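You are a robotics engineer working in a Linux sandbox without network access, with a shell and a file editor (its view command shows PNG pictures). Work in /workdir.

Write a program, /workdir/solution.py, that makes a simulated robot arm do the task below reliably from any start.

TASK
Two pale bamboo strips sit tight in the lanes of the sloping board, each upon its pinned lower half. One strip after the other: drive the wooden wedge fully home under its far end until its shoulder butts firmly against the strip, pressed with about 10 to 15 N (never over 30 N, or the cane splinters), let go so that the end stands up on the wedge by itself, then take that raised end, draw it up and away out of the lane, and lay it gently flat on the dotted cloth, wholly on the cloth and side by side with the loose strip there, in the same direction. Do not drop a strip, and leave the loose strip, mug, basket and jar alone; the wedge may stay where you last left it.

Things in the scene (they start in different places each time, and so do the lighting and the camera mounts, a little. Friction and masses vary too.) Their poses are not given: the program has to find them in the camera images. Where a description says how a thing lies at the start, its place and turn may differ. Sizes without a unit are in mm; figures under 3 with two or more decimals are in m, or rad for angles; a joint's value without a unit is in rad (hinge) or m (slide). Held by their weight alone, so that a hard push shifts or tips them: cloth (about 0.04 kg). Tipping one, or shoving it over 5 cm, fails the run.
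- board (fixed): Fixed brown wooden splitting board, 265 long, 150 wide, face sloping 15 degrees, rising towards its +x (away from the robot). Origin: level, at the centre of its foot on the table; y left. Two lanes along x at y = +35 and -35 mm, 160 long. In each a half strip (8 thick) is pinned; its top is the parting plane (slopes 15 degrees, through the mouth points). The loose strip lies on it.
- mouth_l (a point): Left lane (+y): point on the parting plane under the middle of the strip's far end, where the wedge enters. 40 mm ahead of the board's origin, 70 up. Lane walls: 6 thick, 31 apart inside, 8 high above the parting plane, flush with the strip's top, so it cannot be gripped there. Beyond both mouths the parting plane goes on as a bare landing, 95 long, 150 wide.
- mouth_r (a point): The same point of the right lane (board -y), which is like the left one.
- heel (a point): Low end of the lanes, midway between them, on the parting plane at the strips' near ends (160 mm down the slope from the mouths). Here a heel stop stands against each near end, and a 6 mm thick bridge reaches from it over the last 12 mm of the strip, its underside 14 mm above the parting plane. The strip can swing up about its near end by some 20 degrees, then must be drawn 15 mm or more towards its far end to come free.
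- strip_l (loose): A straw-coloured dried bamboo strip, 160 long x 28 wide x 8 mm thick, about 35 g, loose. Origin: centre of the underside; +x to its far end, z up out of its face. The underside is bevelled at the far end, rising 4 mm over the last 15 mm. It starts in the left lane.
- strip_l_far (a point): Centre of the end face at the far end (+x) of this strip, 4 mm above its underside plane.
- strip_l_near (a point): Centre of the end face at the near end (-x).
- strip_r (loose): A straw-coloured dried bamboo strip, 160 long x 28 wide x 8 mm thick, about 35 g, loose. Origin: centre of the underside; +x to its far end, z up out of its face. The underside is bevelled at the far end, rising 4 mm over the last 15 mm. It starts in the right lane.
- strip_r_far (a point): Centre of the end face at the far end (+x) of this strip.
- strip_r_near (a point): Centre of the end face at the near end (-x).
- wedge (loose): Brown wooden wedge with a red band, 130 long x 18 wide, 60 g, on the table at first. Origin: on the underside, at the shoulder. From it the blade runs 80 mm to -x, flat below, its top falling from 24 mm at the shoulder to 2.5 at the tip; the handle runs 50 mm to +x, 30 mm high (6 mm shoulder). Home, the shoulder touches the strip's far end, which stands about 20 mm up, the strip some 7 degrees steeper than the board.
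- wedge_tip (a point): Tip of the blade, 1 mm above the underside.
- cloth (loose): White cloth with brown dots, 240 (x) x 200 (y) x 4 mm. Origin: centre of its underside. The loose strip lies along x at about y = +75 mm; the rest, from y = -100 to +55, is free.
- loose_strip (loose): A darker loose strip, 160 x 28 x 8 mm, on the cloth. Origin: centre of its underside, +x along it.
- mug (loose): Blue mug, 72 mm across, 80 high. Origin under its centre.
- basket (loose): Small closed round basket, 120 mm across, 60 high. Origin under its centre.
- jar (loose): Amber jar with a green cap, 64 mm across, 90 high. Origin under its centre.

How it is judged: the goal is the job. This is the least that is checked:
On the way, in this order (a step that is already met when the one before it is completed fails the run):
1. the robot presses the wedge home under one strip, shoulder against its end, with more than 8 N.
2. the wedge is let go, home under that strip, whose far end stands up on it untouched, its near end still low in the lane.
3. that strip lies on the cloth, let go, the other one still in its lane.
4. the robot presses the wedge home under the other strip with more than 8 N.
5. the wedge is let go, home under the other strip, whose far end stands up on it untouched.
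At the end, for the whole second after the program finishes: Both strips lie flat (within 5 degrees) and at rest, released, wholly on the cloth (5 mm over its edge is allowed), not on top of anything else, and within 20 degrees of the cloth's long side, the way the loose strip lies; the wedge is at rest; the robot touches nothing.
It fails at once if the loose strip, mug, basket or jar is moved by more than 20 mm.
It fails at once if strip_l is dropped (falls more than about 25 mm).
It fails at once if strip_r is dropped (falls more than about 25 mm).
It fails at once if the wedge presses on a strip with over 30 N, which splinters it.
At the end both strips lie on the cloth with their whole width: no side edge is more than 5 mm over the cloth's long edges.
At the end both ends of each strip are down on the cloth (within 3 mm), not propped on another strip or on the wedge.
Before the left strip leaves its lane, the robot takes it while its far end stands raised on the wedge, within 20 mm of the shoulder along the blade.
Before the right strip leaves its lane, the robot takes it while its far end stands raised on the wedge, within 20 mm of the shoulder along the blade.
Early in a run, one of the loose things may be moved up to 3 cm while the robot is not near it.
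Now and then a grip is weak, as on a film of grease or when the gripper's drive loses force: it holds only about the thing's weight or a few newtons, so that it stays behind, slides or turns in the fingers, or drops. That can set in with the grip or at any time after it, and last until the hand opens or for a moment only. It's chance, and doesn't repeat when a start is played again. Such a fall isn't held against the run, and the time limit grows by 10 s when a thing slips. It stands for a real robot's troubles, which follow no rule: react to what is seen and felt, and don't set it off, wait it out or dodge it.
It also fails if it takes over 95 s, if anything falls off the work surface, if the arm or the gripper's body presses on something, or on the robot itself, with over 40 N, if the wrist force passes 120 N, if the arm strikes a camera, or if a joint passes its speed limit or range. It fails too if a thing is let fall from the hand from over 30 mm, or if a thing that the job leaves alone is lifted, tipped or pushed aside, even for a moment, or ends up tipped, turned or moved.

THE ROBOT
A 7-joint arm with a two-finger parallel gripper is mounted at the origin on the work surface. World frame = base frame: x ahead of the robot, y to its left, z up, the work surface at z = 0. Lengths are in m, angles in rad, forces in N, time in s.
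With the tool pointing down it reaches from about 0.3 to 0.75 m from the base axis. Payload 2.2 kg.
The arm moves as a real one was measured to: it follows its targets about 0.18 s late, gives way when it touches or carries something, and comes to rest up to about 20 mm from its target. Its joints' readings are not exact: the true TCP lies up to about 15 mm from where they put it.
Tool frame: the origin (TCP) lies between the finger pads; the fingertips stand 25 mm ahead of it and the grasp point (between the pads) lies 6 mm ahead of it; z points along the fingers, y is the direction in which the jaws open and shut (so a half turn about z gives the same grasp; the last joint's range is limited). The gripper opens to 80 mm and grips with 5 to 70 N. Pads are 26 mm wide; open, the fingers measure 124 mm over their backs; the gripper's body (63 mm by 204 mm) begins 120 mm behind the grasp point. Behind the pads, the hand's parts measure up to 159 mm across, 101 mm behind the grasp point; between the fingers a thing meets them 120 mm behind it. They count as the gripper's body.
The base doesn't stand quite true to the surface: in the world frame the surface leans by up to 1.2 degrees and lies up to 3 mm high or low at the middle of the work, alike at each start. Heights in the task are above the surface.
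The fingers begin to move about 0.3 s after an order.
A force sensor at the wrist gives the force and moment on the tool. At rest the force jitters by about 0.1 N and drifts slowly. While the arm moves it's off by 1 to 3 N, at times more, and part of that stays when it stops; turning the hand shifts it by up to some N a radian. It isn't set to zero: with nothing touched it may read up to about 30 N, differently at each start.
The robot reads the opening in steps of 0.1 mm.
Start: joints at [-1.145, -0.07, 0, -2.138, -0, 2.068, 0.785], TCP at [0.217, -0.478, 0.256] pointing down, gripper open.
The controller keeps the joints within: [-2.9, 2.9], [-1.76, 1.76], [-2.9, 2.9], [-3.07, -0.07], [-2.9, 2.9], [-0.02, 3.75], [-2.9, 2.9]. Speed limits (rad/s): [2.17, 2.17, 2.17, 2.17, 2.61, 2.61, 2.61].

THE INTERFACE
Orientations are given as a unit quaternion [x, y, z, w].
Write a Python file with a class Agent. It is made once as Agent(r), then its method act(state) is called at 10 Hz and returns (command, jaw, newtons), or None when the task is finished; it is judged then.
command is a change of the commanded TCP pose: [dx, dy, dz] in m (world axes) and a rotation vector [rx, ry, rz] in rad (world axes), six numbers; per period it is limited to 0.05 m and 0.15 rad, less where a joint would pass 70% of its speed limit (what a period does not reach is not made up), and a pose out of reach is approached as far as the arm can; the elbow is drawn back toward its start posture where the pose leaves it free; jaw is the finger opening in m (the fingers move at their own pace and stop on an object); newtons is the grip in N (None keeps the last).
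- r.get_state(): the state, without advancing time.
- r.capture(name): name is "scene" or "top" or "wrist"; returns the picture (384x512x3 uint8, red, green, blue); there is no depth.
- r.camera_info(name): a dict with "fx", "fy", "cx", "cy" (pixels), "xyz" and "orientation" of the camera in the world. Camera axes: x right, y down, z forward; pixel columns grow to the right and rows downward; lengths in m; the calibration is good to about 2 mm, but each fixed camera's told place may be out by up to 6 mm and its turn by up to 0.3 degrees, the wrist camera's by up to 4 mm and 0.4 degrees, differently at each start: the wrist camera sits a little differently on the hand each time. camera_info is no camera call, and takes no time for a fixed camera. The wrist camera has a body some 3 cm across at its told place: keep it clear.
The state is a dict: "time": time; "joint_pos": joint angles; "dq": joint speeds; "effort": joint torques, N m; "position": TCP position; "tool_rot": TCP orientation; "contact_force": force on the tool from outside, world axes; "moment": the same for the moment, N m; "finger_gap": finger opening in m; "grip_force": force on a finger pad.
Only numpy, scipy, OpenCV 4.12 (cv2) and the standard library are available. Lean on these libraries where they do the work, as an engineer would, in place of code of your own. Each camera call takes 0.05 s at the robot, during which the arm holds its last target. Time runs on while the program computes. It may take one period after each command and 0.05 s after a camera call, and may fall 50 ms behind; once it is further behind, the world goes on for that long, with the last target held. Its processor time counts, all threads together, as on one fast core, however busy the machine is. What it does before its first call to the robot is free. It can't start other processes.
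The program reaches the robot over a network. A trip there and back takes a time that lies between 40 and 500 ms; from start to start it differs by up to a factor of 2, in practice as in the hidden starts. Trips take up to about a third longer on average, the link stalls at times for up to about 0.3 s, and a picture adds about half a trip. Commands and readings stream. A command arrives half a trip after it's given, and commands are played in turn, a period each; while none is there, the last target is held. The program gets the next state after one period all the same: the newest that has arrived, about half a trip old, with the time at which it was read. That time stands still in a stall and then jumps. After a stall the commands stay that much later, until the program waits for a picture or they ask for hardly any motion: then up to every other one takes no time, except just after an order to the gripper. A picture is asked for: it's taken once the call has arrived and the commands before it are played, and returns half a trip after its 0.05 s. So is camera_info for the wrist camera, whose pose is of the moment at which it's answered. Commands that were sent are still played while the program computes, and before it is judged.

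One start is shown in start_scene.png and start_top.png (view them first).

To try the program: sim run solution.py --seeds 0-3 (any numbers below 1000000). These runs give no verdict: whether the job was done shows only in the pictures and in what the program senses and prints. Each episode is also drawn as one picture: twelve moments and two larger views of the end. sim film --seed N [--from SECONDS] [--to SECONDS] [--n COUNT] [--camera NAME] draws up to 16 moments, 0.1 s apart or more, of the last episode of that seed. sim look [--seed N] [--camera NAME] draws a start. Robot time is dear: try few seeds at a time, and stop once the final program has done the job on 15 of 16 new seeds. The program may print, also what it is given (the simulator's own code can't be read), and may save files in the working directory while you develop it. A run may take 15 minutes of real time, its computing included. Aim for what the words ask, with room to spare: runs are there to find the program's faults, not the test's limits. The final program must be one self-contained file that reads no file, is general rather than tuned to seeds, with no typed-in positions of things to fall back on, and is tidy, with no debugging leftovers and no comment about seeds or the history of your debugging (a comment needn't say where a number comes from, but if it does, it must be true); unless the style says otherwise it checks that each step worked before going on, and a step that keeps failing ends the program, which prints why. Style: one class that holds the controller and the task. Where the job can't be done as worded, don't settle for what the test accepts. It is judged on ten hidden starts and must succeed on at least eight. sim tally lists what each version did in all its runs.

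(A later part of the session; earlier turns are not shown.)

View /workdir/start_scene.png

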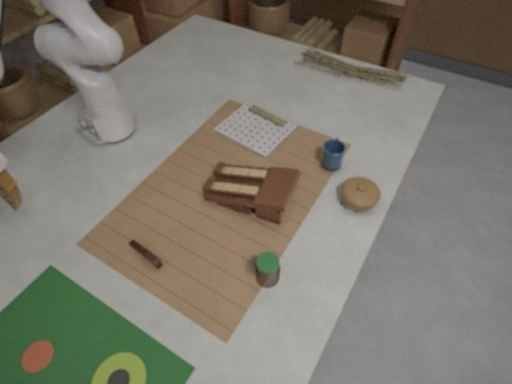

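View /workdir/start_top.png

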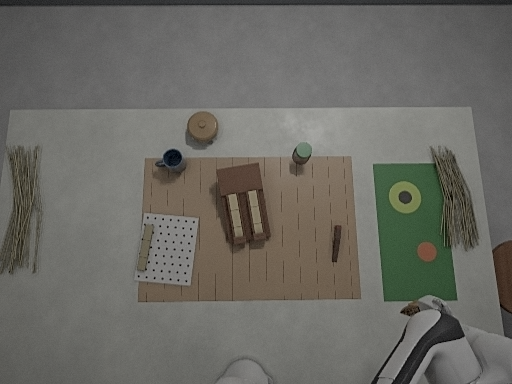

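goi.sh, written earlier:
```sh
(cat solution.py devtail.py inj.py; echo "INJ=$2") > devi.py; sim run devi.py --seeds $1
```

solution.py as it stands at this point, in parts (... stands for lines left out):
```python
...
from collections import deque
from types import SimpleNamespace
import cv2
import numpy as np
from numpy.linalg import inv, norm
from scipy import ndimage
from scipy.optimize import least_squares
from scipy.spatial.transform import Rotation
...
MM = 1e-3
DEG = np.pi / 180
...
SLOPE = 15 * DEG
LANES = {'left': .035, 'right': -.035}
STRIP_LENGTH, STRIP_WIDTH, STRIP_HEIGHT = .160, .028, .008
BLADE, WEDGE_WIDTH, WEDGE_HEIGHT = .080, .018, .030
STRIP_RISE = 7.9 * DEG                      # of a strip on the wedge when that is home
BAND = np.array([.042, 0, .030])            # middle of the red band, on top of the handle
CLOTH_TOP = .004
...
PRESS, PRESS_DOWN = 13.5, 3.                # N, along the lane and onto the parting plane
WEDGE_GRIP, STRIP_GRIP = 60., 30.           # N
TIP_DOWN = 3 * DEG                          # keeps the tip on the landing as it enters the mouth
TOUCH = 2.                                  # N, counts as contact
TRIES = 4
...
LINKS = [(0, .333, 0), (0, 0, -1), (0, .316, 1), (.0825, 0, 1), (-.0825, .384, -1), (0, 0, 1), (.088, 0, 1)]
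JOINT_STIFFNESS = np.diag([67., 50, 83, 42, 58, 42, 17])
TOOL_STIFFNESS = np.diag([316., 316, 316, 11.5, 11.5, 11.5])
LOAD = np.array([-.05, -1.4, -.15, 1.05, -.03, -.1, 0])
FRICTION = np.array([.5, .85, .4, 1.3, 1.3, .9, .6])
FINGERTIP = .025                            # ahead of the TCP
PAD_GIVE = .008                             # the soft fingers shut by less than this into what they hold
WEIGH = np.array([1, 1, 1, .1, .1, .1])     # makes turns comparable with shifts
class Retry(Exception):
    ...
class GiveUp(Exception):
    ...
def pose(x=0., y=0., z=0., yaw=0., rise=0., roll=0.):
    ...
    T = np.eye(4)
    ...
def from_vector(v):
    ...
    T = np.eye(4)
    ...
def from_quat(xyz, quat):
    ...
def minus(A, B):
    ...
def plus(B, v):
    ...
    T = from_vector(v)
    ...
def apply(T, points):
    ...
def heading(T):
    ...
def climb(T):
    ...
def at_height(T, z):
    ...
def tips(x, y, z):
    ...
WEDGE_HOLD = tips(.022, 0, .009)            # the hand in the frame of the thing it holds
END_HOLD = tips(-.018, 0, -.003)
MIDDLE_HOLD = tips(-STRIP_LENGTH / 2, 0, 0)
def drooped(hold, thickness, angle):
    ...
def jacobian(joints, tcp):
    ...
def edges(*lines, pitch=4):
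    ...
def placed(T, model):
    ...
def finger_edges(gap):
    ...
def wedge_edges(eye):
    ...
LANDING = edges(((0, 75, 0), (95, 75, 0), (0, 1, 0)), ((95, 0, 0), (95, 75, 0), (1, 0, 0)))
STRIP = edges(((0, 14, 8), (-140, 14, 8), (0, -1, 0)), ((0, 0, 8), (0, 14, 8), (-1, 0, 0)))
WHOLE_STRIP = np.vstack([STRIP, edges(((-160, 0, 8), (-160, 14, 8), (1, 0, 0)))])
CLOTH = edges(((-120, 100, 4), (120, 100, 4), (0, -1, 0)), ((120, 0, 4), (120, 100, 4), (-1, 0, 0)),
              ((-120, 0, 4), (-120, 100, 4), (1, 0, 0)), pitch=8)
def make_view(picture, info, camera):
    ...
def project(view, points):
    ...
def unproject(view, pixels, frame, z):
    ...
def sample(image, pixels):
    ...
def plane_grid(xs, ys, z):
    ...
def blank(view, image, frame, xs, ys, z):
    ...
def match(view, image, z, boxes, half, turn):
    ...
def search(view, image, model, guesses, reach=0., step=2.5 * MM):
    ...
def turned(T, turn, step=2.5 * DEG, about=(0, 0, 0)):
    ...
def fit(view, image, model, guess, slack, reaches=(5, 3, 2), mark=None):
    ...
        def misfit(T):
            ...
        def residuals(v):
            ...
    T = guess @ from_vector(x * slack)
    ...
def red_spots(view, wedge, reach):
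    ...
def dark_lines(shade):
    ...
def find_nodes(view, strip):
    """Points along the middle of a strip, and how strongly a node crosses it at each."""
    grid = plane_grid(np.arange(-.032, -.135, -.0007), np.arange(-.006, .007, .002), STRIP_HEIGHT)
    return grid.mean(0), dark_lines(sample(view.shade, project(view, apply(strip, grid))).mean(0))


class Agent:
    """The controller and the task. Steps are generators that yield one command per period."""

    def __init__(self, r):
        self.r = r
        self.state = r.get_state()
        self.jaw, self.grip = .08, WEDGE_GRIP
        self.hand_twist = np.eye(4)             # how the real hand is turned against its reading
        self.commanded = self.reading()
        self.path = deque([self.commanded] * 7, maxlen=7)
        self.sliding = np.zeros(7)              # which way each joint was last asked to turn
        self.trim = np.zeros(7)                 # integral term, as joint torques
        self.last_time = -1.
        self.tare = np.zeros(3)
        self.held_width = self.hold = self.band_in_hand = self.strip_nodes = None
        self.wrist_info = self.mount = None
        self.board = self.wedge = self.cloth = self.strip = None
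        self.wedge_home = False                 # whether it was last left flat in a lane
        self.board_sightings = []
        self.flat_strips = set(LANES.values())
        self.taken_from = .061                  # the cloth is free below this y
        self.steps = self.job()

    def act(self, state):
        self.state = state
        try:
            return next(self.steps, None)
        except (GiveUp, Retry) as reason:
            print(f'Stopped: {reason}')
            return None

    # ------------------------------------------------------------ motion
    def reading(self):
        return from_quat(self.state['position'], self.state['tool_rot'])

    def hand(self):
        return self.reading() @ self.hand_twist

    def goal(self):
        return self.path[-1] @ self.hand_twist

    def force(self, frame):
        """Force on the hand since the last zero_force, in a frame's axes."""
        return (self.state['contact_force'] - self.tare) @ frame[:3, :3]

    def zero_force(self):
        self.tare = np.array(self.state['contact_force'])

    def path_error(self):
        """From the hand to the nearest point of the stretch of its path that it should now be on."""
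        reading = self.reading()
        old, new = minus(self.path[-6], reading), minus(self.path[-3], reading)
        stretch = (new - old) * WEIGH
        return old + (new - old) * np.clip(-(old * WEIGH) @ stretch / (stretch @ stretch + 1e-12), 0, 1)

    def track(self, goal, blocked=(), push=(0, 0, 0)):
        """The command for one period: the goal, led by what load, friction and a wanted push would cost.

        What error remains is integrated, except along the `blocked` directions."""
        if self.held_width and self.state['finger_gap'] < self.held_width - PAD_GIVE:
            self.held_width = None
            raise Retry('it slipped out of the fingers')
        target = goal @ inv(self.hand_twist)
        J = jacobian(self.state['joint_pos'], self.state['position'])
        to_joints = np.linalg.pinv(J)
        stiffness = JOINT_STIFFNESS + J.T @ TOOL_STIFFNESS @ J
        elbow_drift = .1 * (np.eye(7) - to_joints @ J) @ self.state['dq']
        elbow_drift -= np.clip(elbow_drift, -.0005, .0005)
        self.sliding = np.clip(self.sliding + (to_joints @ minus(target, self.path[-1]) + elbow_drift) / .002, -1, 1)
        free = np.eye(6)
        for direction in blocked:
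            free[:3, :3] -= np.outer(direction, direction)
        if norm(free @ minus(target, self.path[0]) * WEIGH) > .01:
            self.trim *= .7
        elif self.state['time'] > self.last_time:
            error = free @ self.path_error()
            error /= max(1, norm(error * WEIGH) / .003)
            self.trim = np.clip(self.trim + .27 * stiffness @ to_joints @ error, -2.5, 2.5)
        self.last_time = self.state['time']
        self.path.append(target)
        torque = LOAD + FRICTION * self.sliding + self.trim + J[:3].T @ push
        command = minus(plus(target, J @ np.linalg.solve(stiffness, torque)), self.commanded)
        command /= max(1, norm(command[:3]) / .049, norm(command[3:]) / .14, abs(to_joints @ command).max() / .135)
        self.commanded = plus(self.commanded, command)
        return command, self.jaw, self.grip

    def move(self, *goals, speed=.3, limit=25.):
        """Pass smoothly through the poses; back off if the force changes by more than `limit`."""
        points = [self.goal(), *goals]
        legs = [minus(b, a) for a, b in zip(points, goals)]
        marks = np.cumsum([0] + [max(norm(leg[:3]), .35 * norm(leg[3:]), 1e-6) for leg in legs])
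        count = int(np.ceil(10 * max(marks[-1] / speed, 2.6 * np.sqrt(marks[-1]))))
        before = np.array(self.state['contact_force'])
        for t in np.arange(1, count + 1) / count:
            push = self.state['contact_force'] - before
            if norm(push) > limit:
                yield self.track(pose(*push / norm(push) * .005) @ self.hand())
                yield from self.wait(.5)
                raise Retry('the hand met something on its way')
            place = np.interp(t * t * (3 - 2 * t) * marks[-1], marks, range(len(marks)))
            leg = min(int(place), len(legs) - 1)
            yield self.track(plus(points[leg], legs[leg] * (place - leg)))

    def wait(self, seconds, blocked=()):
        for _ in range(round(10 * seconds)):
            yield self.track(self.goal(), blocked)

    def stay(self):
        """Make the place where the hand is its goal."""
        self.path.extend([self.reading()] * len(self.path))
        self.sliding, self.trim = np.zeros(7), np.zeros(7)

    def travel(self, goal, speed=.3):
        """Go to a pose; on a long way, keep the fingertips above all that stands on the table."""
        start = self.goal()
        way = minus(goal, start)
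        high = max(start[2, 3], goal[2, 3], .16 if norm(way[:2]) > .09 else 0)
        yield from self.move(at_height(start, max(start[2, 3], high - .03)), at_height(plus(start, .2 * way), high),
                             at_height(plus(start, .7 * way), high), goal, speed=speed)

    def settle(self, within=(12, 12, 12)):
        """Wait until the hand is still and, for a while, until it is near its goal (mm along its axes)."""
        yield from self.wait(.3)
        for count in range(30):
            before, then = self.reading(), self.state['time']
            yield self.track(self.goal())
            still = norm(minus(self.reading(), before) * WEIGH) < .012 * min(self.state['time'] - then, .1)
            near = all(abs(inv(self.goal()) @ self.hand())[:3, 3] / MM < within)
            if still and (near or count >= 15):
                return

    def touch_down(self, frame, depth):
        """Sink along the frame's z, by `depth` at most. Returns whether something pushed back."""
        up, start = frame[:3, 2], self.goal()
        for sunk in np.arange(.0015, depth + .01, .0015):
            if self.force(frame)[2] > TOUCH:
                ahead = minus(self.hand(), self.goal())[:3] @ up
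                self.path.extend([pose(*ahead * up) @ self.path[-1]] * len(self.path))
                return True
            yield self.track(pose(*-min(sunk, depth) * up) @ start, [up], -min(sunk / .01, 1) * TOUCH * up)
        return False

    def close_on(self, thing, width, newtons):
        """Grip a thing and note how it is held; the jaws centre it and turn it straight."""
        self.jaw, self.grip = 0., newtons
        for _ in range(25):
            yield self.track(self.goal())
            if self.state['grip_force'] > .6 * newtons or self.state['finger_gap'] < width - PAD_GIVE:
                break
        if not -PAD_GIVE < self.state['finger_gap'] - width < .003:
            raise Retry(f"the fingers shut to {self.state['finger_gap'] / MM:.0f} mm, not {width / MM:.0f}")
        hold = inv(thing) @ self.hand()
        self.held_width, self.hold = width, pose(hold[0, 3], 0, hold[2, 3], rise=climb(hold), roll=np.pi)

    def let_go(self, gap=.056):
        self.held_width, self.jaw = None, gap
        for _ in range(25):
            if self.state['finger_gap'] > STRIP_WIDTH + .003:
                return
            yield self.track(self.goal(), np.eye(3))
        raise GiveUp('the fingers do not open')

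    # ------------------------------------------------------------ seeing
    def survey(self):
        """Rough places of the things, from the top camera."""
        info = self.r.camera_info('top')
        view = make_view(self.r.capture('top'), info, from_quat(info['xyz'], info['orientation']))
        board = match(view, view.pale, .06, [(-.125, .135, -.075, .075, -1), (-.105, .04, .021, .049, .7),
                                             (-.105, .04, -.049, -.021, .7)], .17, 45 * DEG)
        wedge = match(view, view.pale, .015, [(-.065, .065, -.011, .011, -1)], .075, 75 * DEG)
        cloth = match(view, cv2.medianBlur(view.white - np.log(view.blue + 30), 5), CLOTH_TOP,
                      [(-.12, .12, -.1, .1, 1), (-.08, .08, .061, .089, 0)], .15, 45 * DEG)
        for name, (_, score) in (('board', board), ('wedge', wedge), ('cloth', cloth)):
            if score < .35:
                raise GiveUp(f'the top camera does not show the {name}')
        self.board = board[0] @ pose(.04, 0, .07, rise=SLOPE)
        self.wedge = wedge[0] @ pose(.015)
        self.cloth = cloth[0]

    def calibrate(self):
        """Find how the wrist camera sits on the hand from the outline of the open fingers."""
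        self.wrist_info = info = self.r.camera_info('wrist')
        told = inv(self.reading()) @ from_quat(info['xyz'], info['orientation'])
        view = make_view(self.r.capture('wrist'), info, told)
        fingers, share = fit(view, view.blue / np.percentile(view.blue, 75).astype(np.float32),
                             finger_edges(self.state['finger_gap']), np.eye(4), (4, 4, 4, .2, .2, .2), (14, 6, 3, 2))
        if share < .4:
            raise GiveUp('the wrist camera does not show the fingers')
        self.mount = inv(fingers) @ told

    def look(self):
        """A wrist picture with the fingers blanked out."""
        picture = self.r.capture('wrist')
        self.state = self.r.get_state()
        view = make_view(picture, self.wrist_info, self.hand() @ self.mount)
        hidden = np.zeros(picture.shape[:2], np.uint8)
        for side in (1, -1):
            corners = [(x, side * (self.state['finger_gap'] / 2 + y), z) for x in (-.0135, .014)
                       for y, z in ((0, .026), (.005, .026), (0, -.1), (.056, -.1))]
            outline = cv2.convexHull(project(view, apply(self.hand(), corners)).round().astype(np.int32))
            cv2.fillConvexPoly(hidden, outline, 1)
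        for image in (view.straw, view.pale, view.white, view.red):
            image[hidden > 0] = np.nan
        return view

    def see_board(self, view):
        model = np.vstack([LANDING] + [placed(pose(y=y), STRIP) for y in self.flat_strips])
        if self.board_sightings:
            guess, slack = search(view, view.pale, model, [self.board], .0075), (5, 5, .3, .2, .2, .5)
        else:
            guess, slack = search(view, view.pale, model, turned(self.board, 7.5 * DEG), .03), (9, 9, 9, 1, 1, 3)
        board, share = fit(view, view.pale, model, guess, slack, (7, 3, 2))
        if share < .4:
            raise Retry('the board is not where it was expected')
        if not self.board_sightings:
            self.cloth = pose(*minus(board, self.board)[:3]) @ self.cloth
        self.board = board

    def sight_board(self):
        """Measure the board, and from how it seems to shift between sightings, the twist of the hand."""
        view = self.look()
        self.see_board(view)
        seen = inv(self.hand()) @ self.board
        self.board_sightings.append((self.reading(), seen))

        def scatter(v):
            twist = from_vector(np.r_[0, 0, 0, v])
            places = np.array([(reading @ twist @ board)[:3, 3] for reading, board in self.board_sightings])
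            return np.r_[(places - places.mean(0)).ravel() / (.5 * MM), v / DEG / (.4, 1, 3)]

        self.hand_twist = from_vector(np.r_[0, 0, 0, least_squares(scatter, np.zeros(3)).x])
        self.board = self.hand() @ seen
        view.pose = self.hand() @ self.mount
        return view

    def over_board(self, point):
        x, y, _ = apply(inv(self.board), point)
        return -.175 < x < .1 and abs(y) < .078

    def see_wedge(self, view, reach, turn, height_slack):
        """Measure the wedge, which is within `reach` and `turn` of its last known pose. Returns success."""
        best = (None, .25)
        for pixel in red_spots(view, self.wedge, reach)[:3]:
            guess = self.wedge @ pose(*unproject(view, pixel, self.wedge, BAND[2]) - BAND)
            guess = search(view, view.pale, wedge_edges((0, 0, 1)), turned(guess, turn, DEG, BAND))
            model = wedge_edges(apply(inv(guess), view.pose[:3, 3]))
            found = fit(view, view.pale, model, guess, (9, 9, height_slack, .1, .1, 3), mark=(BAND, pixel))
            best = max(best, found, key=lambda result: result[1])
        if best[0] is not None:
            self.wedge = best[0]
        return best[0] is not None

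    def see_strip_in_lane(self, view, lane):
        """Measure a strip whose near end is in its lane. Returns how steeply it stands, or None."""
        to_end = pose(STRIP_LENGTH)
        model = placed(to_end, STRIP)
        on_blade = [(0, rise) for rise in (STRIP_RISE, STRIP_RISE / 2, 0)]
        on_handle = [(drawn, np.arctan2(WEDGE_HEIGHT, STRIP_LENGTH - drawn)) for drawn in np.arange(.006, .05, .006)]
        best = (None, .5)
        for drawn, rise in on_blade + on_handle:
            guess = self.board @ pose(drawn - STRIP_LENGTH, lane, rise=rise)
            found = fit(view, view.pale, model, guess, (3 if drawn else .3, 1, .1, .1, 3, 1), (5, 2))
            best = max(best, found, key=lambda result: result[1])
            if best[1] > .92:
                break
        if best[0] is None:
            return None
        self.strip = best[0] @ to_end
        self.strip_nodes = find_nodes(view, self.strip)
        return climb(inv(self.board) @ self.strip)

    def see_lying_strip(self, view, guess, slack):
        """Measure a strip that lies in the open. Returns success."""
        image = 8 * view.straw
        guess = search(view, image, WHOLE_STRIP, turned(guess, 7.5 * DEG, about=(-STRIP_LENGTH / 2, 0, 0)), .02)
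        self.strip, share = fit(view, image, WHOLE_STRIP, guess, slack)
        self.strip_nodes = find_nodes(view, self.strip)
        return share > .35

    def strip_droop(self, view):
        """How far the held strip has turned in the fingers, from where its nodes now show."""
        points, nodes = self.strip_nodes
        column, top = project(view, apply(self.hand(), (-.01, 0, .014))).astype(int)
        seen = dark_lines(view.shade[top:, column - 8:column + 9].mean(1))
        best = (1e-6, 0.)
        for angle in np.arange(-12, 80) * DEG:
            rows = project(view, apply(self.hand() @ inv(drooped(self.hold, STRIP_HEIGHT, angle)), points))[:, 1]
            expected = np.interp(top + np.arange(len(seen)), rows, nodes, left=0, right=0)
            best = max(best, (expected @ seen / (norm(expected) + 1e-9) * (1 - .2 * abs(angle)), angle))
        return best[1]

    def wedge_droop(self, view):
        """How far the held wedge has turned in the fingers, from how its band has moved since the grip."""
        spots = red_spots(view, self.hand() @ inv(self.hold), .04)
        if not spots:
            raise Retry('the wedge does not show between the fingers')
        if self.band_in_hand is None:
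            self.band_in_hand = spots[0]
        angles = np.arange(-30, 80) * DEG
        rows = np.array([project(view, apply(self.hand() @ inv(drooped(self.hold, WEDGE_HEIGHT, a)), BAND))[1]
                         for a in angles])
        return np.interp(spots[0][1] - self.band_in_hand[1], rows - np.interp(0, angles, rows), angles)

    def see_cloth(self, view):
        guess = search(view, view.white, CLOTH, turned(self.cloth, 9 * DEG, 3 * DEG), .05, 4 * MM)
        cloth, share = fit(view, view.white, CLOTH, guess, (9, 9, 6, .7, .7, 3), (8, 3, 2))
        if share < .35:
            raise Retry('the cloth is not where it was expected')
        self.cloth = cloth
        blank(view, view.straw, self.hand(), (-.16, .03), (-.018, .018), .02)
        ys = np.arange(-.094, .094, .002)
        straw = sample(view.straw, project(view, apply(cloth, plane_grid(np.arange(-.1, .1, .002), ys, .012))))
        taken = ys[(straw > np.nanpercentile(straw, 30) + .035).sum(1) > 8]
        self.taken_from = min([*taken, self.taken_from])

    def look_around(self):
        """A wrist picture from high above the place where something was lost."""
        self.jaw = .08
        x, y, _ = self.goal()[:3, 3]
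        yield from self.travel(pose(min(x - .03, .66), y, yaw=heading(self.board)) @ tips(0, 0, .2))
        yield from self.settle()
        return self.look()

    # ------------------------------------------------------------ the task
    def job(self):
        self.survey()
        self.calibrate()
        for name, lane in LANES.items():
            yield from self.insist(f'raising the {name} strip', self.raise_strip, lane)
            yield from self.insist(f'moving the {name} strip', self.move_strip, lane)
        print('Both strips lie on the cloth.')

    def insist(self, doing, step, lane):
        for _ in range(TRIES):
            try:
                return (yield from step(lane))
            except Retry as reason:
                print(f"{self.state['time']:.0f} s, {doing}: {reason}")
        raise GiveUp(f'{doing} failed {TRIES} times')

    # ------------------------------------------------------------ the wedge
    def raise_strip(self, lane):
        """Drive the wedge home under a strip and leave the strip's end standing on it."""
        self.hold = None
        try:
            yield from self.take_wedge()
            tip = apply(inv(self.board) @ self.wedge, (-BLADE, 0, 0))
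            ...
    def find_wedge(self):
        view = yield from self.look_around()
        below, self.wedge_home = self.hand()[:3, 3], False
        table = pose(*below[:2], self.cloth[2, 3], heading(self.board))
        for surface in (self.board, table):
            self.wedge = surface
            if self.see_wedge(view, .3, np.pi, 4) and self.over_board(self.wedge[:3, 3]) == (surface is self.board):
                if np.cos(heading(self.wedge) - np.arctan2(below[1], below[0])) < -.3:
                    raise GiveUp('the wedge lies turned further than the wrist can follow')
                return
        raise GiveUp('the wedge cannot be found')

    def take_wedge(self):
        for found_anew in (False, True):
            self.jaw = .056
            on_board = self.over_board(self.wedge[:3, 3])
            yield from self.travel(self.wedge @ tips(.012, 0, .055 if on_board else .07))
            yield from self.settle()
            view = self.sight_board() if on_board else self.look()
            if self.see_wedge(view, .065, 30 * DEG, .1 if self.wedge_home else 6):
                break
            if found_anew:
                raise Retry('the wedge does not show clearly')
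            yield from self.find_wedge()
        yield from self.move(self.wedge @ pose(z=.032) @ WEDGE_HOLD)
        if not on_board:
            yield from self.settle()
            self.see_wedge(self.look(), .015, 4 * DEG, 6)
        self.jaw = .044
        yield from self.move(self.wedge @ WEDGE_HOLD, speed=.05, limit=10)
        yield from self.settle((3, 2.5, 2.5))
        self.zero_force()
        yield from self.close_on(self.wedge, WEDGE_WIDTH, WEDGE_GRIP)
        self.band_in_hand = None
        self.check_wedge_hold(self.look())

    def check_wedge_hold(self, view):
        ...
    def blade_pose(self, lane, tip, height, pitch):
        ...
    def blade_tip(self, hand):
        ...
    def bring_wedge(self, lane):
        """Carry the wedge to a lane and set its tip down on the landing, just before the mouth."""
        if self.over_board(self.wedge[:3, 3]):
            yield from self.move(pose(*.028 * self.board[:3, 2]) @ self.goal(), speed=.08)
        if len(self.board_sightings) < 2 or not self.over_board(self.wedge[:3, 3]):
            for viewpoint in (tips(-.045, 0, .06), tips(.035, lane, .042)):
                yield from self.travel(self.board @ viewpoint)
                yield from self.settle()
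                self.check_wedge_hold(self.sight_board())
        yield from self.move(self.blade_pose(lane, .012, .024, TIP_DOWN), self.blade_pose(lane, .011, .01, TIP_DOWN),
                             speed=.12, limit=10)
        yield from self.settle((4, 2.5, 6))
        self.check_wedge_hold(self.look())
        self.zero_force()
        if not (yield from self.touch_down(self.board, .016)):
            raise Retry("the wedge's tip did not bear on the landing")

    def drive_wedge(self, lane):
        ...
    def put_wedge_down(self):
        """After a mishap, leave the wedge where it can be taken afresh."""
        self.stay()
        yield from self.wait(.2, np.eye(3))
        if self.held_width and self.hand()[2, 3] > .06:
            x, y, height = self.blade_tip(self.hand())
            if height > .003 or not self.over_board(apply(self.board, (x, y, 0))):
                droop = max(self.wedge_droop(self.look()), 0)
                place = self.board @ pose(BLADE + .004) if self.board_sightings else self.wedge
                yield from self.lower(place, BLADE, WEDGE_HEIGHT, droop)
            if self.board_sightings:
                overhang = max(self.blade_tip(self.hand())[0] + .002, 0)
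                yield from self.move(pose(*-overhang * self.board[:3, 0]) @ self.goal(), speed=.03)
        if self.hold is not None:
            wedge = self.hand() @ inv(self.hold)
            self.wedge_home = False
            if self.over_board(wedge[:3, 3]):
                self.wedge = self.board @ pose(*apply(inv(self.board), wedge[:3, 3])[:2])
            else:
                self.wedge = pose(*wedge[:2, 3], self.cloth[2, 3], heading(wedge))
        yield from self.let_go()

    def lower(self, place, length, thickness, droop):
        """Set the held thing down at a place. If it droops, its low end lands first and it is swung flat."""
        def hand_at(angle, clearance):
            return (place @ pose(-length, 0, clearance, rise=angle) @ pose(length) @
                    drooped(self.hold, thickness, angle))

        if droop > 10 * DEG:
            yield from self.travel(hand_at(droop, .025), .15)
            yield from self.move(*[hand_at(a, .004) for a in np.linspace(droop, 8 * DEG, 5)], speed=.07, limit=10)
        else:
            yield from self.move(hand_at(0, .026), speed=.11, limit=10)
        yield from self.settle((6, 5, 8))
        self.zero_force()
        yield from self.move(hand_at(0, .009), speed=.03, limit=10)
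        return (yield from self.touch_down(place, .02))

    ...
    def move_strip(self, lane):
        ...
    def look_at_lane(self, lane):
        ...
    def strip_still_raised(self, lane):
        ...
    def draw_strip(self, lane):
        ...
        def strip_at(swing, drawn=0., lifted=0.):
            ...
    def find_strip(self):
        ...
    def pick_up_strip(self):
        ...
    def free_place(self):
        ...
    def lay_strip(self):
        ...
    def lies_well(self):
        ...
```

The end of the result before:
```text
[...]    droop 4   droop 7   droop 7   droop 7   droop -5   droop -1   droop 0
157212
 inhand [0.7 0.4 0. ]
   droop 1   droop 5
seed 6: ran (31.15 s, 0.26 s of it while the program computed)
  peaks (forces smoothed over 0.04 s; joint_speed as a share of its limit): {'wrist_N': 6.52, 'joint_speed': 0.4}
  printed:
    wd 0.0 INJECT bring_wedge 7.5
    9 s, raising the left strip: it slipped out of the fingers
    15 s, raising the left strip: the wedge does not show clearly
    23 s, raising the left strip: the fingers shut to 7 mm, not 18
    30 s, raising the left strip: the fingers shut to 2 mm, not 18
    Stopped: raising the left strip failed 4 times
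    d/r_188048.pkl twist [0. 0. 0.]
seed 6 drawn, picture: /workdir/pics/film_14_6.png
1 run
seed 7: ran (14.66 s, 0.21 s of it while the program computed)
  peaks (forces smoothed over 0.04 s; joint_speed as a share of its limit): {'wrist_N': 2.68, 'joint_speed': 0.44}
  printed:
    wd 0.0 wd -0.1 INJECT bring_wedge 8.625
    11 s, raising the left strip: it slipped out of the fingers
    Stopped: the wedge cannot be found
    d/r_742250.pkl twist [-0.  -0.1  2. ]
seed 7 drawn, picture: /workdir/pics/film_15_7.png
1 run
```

```bash
cd /workdir; python3 show.py 742250 p 5 6 7; cp m.png m2.png; python3 show.py 188048 p;python3 show.py 188048 l 6.8 9
```

View /workdir/m.png

View /workdir/m2.png

```text
5 8.5 see_board 0.98 [591.0 -50.9  78.2] [ -3.5 -14.9  -1.2]
6 11.3 see_board 0.85 [591.8 -54.1  78.2] [ -3.7 -14.9  -1.1]
7 13.2 see_wedge 0.21 [532.5 -53.5  63.3] [  3.5 -14.5  -2.9]
7 13.2 see_wedge 0.35 [507.3 -58.3  10.3] [ 2.3  0.0  0.0]
1 0.0 calibrate 0.80 [ 0.5  3.0 -2.2] [-0.0 -0.1 -0.0]
2 3.6 see_wedge 0.93 [ 548.7 -222.3    2.8] [19.1  0.0 -0.0]
3 4.9 see_wedge 0.93 [ 547.6 -222.3    1.6] [19.1 -0.0 -0.0]
5 10.7 see_board 1.00 [665.3 -68.3  77.0] [ -0.2 -15.4  -0.8]
6 12.4 see_wedge 0.54 [ 592.9 -170.1   55.3] [ 18.2 -14.4  -5.5]
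6 12.4 see_wedge 0.54 [ 582.1 -185.6    9.3] [ 14.2   0.0   0.0]
7 14.4 see_wedge 0.24 [ 577.6 -187.6   12.1] [ 11.4   0.0   0.0]
8 15.9 see_wedge 0.24 [ 577.4 -187.7    9.1] [ 10.9   0.0   0.0]
9 17.8 see_wedge 0.53 [ 589.1 -190.9   59.3] [ 10.2 -15.0  -3.5]
9 17.8 see_wedge 0.38 [ 576.1 -191.6    8.5] [10.4  0.0 -0.0]
10 19.5 see_wedge 0.31 [ 576.1 -188.3    5.8] [10.7 -0.0 -0.0]
11 20.7 see_wedge 0.28 [ 578.7 -187.6   10.9] [10.8  0.0 -0.0]
12 24.9 see_wedge 0.26 [ 579.5 -183.7   14.4] [10.8  0.0 -0.0]
13 26.0 see_wedge 0.28 [ 583.5 -182.5   21.3] [11.6  0.0 -0.0]
7.0 travel/move                [ -92.4 -146.4  -38.4] [-2.7  0.9 -4.9 -0.0  0.0  0.0] [-0.6  0.4  1.9] 15.7 60
7.1 travel/move                [ -92.4 -146.4  -38.4] [ -5.5   0.8 -15.4  -0.0   0.0   0.0] [-0.6  0.4  1.8] 15.7 60
7.2 travel/move                [ -92.3 -146.5  -38.3] [ -9.7   0.8 -31.5  -0.0  -0.0   0.0] [-0.4  0.0 -0.6] 15.7 60
7.3 travel/move                [ -91.1 -147.0  -36.7] [-14.1   0.3 -50.6  -0.1  -0.1   0.1] [-0.2  0.2 -0.5] 15.7 60
7.4 travel/move                [ -89.4 -147.2  -31.1] [-18.9   0.1 -69.0  -0.0  -0.1   0.0] [ 0.0  0.2 -0.9] 15.7 60
7.5 travel/move                [ -86.6 -147.5  -20.2] [-22.9  -7.6 -81.3   0.2   0.8   1.0] [-0.6 -0.5 -1.8] 15.7 60
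7.6 travel/move                [ -82.2 -148.1   -3.4] [-25.3 -28.1 -83.7   0.6   2.8   3.9] [-0.8 -0.5 -1.4] 15.7 60
7.7 travel/move                [ -76.2 -148.5   18.6] [-21.9 -53.6 -63.2   1.1   5.3   7.5] [ 0.3 -0.0 -0.1] 15.7 60
7.8 travel/move                [ -67.4 -145.4   43.0] [-15.5 -75.2 -38.2   1.5   7.2  10.5] [-1.5 -1.3 -0.2] 15.7 60
7.9 travel/move                [ -55.3 -137.6   61.9] [ -5.9 -89.9 -18.7   1.5   7.8  12.2] [ 1.1 -2.1  1.8] 15.7 60
8.0 travel/move                [ -43.7 -116.6   79.1] [  5.0 -88.3   5.9   1.4   7.6  12.0] [ 0.4 -1.4  1.4] 20.8 0
8.1 travel/move                [-36.6 -87.8  84.6] [ 11.5 -74.7  18.3   1.1   6.5  10.7] [-0.0 -1.3  1.3] 21.8 0
8.2 travel/move                [-34.5 -64.7  83.1] [ 13.0 -61.3  21.4   0.9   5.6   9.5] [ 0.7  0.6  1.1] 22.0 0
8.3 travel/move                [-34.7 -39.7  77.8] [ 12.0 -39.9  17.7   0.7   3.9   6.9] [-0.3  0.9  0.3] 15.8 0
8.4 put_wedge_down/wait        [-37.3 -16.6  69.0] [ 0.0  0.0  0.0  0.0  0.0  0.0] [-0.3  1.3  0.1] 4.6 0
8.5 put_wedge_down/wait        [-40.4  -3.2  62.1] [-3.6 13.4 -7.0  0.1 -1.1 -2.1] [-0.3  1.3 -0.2] 0.6 0
8.6 put_wedge_down/let_go      [-43.2   3.4  58.2] [ -6.6  19.9 -10.8   0.1  -1.6  -3.1] [-0.8  1.6 -0.4] 0.4 0
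8.7 put_wedge_down/let_go      [-43.6   0.5  59.6] [-6.7 17.0 -9.4  0.1 -1.0 -2.0] [-0.2  1.0  0.6] 0.4 0
8.8 put_wedge_down/let_go      [-40.5  -7.6  63.9] [-3.5  9.0 -5.1  0.0 -0.6 -1.1] [ 0.3 -0.4  0.5] 0.4 0
8.9 put_wedge_down/let_go      [-37.5 -14.5  67.6] [-0.3  2.2 -1.4 -0.1 -0.4 -0.6] [ 0.4 -1.0  0.7] 0.4 0
9.0 put_wedge_down/let_go      [-36.9 -15.8  68.9] [ 0.3  0.8 -0.2 -0.1 -0.2 -0.1] [ 0.5  0.5  0.5] 0.8 0
```

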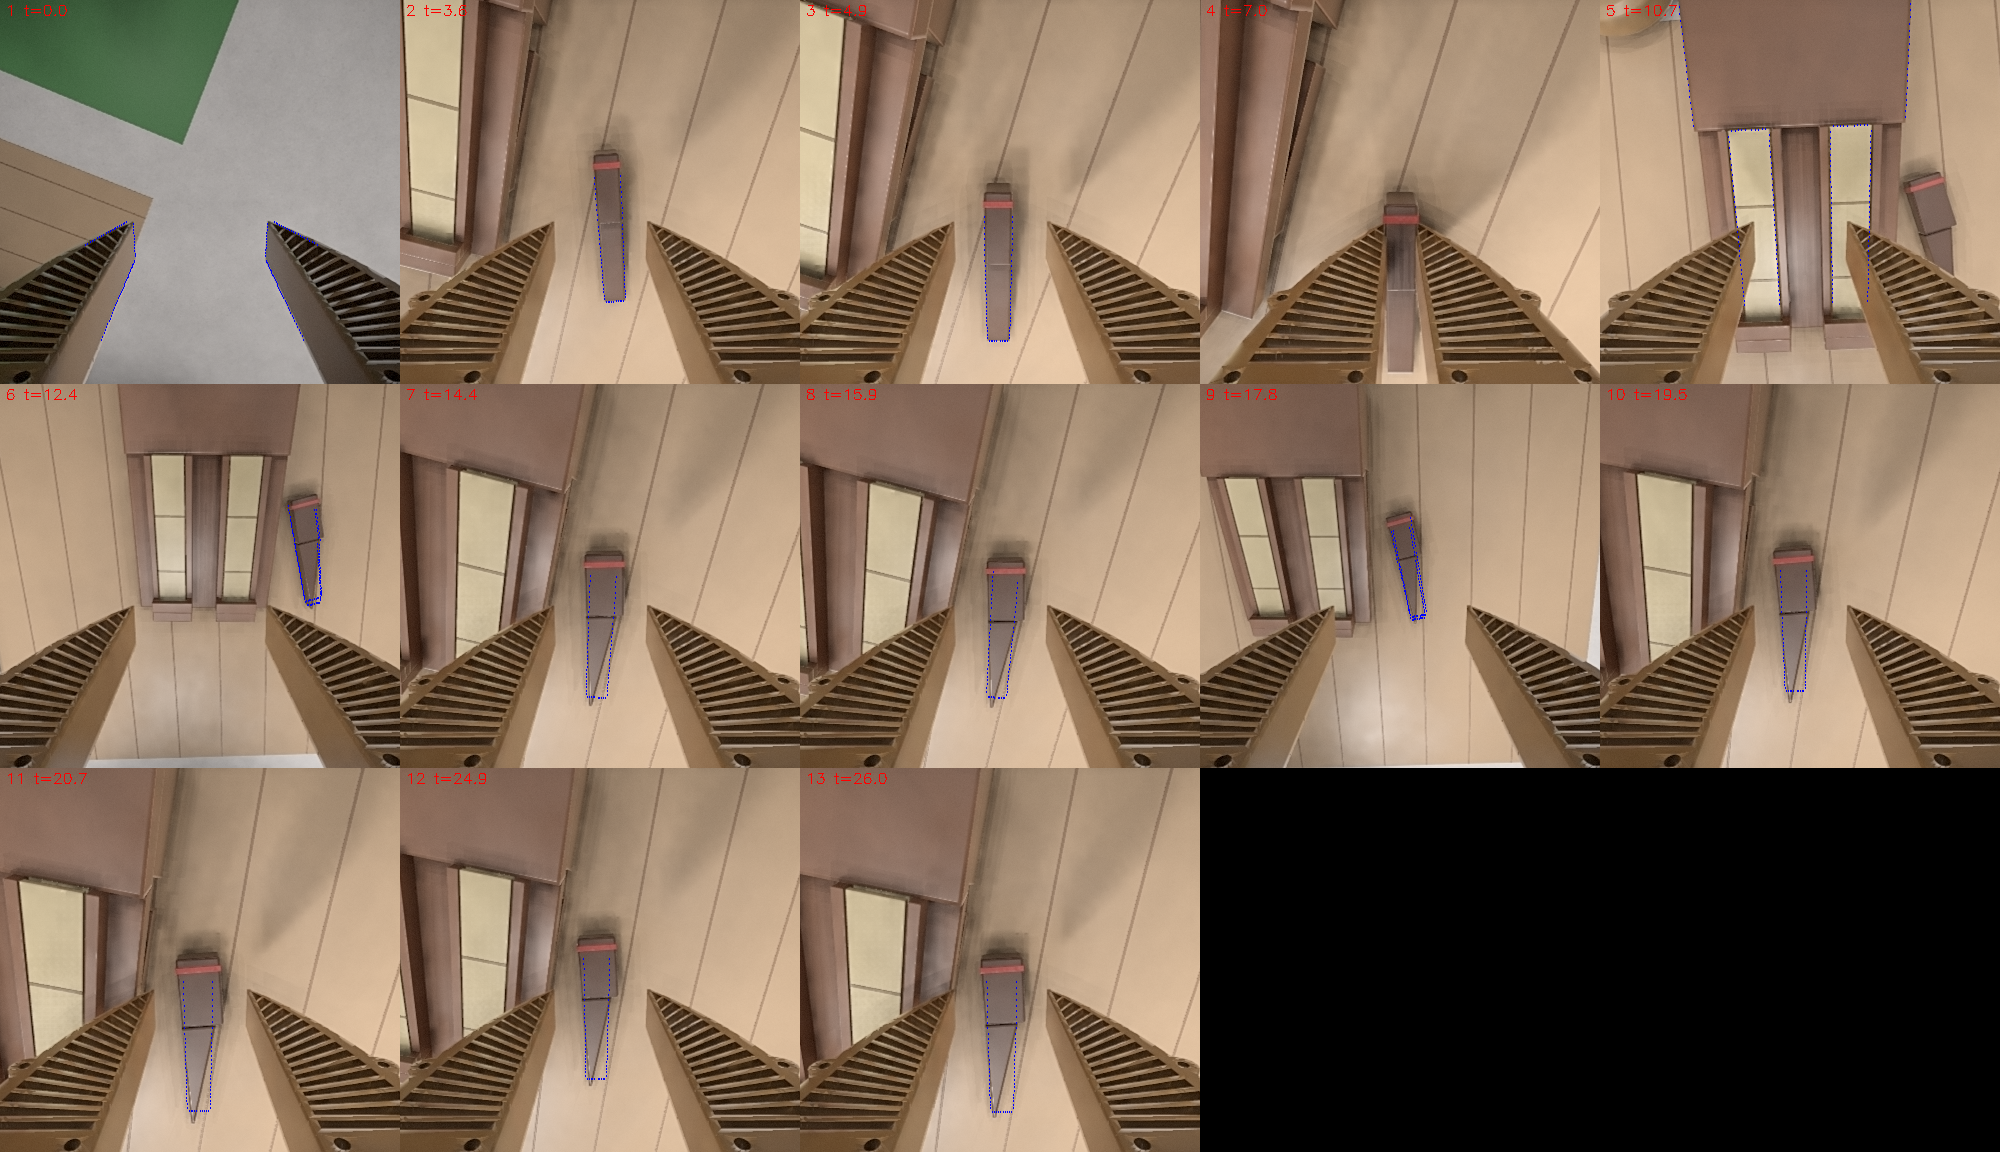

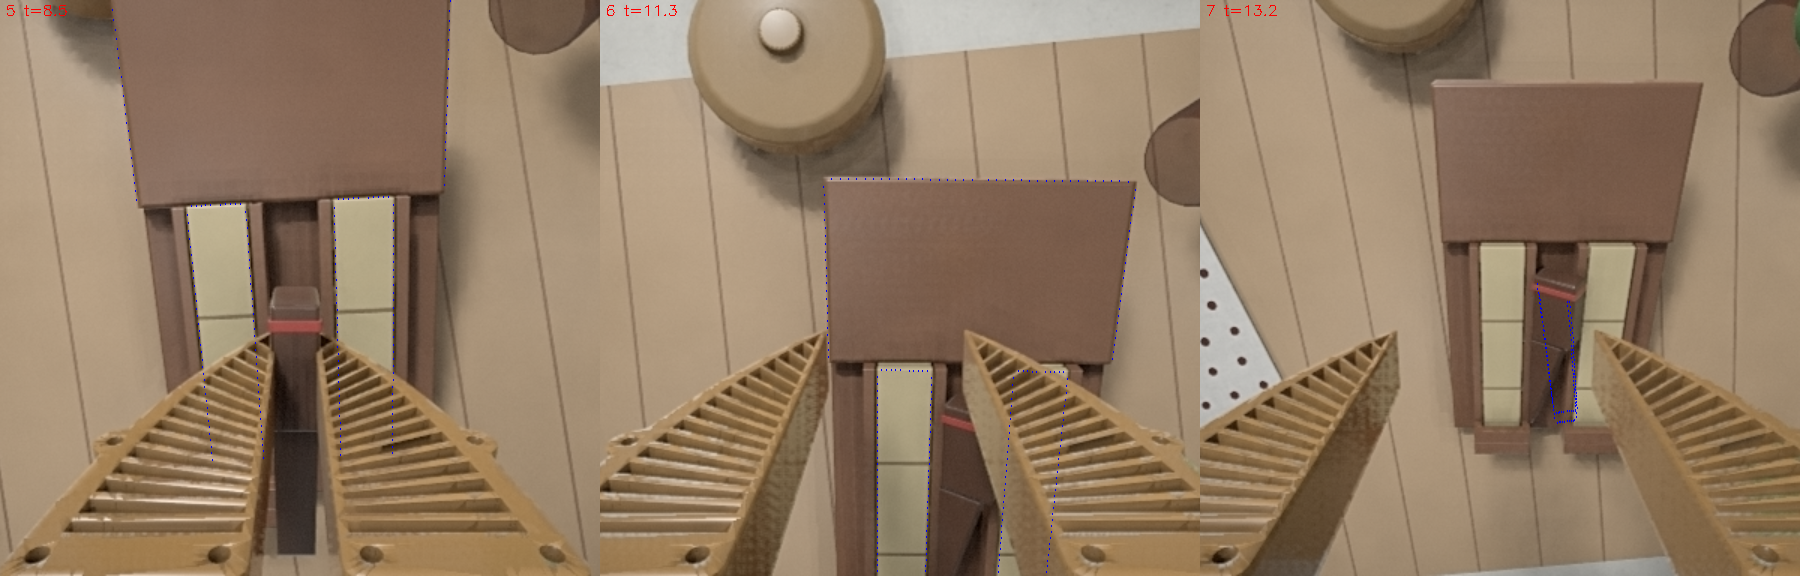

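```bash
cd /workdir; cat > ed.py <<'E'
s=open('solution.py').read()
def rep(a,b):
    global s
    assert a in s,a
    s=s.replace(a,b)
def cut(a,b,n):
    global s
    i=s.index(a);j=s.index(b,i);s=s[:i]+n+s[j:]
def save(): open('solution.py','w').write(s)
E
python3 - <<'E'
from ed import *
rep("        self.calibrate()\n","        self.calibrate()\n        yield from self.insist('measuring the board', self.measure_board)\n")
rep("def insist(self, doing, step, lane):","def insist(self, doing, step, *args):");rep("step(lane))","step(*args))")
rep("    # ------------------------------------------------------------ the wedge\n",'''    def measure_board(self):
        """Sight the board from two places, and shift the other things by the error found in its place."""
        for viewpoint in (tips(-.06, 0, .065), tips(.04, LANES['left'], .045)):
            yield from self.travel(self.board @ viewpoint)
            yield from self.settle()
            before = self.board
            self.sight_board()
            shift = minus(self.board, before)
            self.wedge, self.cloth = plus(self.wedge, shift), plus(self.cloth, shift)

    # ------------------------------------------------------------ the wedge
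''')
rep("""        if not self.board_sightings:
            self.cloth = pose(*minus(board, self.board)[:3]) @ self.cloth
""","")
cut("        if self.over_board(self.wedge[:3, 3]):\n            yield from self.move(pose(*.028","        yield from self.settle((4, 2.5, 6))",
'''        hover = [self.blade_pose(lane, .012, .026, TIP_DOWN), self.blade_pose(lane, .011, .011, TIP_DOWN)]
        yield from self.move(pose(*.028 * self.wedge[:3, 2]) @ self.goal(), speed=.06)
        if not self.wedge_home:
            yield from self.wait(.2)
            self.check_wedge_hold(self.look())
            yield from self.travel(hover.pop(0), .25)
            yield from self.wait(.2)
        yield from self.move(*hover, speed=.12, limit=10)
''')
cut("        if self.held_width and self.hand()[2, 3] > .06:","    def lower(",'''        if self.hold is not None:
            wedge = self.hand() @ inv(self.hold)
            self.wedge_home = False
            on_board = self.over_board(apply(wedge, (-BLADE / 2, 0, 0)))
            x, y, height = self.blade_tip(self.hand())
            if on_board:
                self.wedge = self.board @ pose(BLADE + min(x, 0), y)
            else:
                self.wedge = pose(*wedge[:2, 3], self.table_height, heading(wedge))
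            if self.held_width:
                if not on_board or height > .003:
                    place = self.wedge @ pose(.008 * on_board)
                    yield from self.lower(place, BLADE, WEDGE_HEIGHT, self.wedge_droop(self.look()))
                if on_board and x > 0:          # or it may topple off the landing's far edge
                    inward = -self.blade_tip(self.hand())[0] * self.board[:3, 0]
                    yield from self.move(pose(*inward) @ self.goal(), speed=.03)
        yield from self.let_go()

''')
rep("self.cloth[2, 3], heading(self.board))","self.table_height, heading(self.board))")
rep("        self.wedge_home = False                 #","        self.table_height = 0.                  # where the wedge lay, as the arm's readings have it\n        self.wedge_home = False                 #")
rep("            self.see_wedge(self.look(), .015, 4 * DEG, 6)\n","            self.see_wedge(self.look(), .015, 4 * DEG, 6)\n            self.table_height = self.wedge[2, 3]\n")
save()
E
sh goi.sh 6 "[('lay_strip',8)]"; sh goi.sh 7 "[('lay_strip',1)]";  sh goi.sh 8 "[('lay_strip',18)]"
```

```text
seed 6: stopped at 105.01 s: out of time (105.01 s, 0.6 s of it while the program computed)
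  peaks (forces smoothed over 0.04 s; joint_speed as a share of its limit): {'wrist_N': 13.15, 'joint_speed': 0.33}
  printed:
    wd 0.0 wd 0.0 wd -0.1 droop 0.0
    INJECT lay_strip 32.475
    34 s, moving the left strip: it slipped out of the fingers
    laid [-19.2 137.4 -23.9 132.7] [-121.   -94.3  -93.4  -66.7] [30.2 10.7 30.2 10.7]
    43 s, moving the left strip: the fingers shut to 13 mm, not 28
    laid [-21.4 136.  -25.8 131.6] [-120.7  -95.6  -93.   -68. ] [26.2 11.7 26.2 11.7]
    51 s, moving the left strip: the fingers shut to 15 mm, not 28
    laid [-21.6 136.2 -25.8 132. ] [-121.7  -97.7  -94.   -70.1] [23.  12.7 22.9 12.7]
    droop 3.0
    laid [-79.5  80.5 -79.6  80.4] [-59.2 -58.8 -31.2 -30.8] [5.9 4.7 5.9 4.7]
    wd 0.0 wd 0.1 d/r_188048.pkl twist [ 0.  -0.5  2.4]
    d/r_188048.pkl twist [ 0.2 -0.6  2.7]
    90 s, moving the right strip: it slipped out of the fingers
    d/r_188048.pkl twist [ 0.3 -0.6  2.7]
    95 s, moving the right strip: the fingers shut to 16 mm, not 28
    d/r_188048.pkl twist [ 0.3 -0.6  2.8]
    d/r_188048.pkl twist [ 0.3 -0.6  2.8]
    102 s, moving the right strip: the fingers shut to 17 mm, not 28
seed 6 drawn, picture: /workdir/pics/film_16_6.png
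1 run
seed 7: ran (53.3 s, 0.43 s of it while the program computed)
  peaks (forces smoothed over 0.04 s; joint_speed as a share of its limit): {'wrist_N': 13.13, 'joint_speed': 0.46}
  printed:
    wd 0.0 wd 0.0 wd 0.2 droop -7.0
    INJECT lay_strip 28.1083
    30 s, moving the left strip: it slipped out of the fingers
    laid [-142.1    3.1 -131.5   13.7] [-255.7 -314.9 -229.8 -288.9] [59.  90.9 59.  90.9]
    38 s, moving the left strip: the fingers shut to 14 mm, not 28
    laid [-131.5   21.  -123.5   29. ] [-233.1 -279.1 -206.3 -252.3] [ 0.8 15.6  1.1 16. ]
    44 s, moving the left strip: the hand met something on its way
    laid [-132.    20.5 -123.8   28.6] [-232.  -278.5 -205.2 -251.7] [25.9 11.5 26.1 11.7]
    52 s, moving the left strip: the fingers shut to 16 mm, not 28
    Stopped: moving the left strip failed 4 times
    d/r_742250.pkl twist [ 0.1 -0.3  2.2]
seed 7 drawn, picture: /workdir/pics/film_17_7.png
1 run
seed 8: ran (74.04 s, 0.47 s of it while the program computed)
  peaks (forces smoothed over 0.04 s; joint_speed as a share of its limit): {'wrist_N': 13.32, 'joint_speed': 0.37}
  printed:
    wd 0.0 wd -0.0 wd 0.2 droop 0.0
    INJECT lay_strip 29.7667
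    droop 20.0
    31 s, moving the left strip: it slipped out of the fingers
    laid [-107.9   51.8 -106.3   53.4] [15.2  6.  43.2 33.9] [ 6.9 12.1  7.  12.3]
    droop -3.0
    laid [-81.3  78.7 -81.1  78.9] [-57.6 -58.8 -29.6 -30.9] [4.7 4.5 4.7 4.5]
    wd 0.0 wd 0.0 droop 0.0
    droop 1.0
    laid [-75.9  84.1 -75.6  84.4] [-88.7 -90.6 -60.7 -62.6] [4.6 4.6 4.6 4.6]
    Both strips lie on the cloth.
    d/r_388914.pkl twist [ 0.3 -0.2  2.1]
seed 8 drawn, picture: /workdir/pics/film_18_8.png
1 run
```

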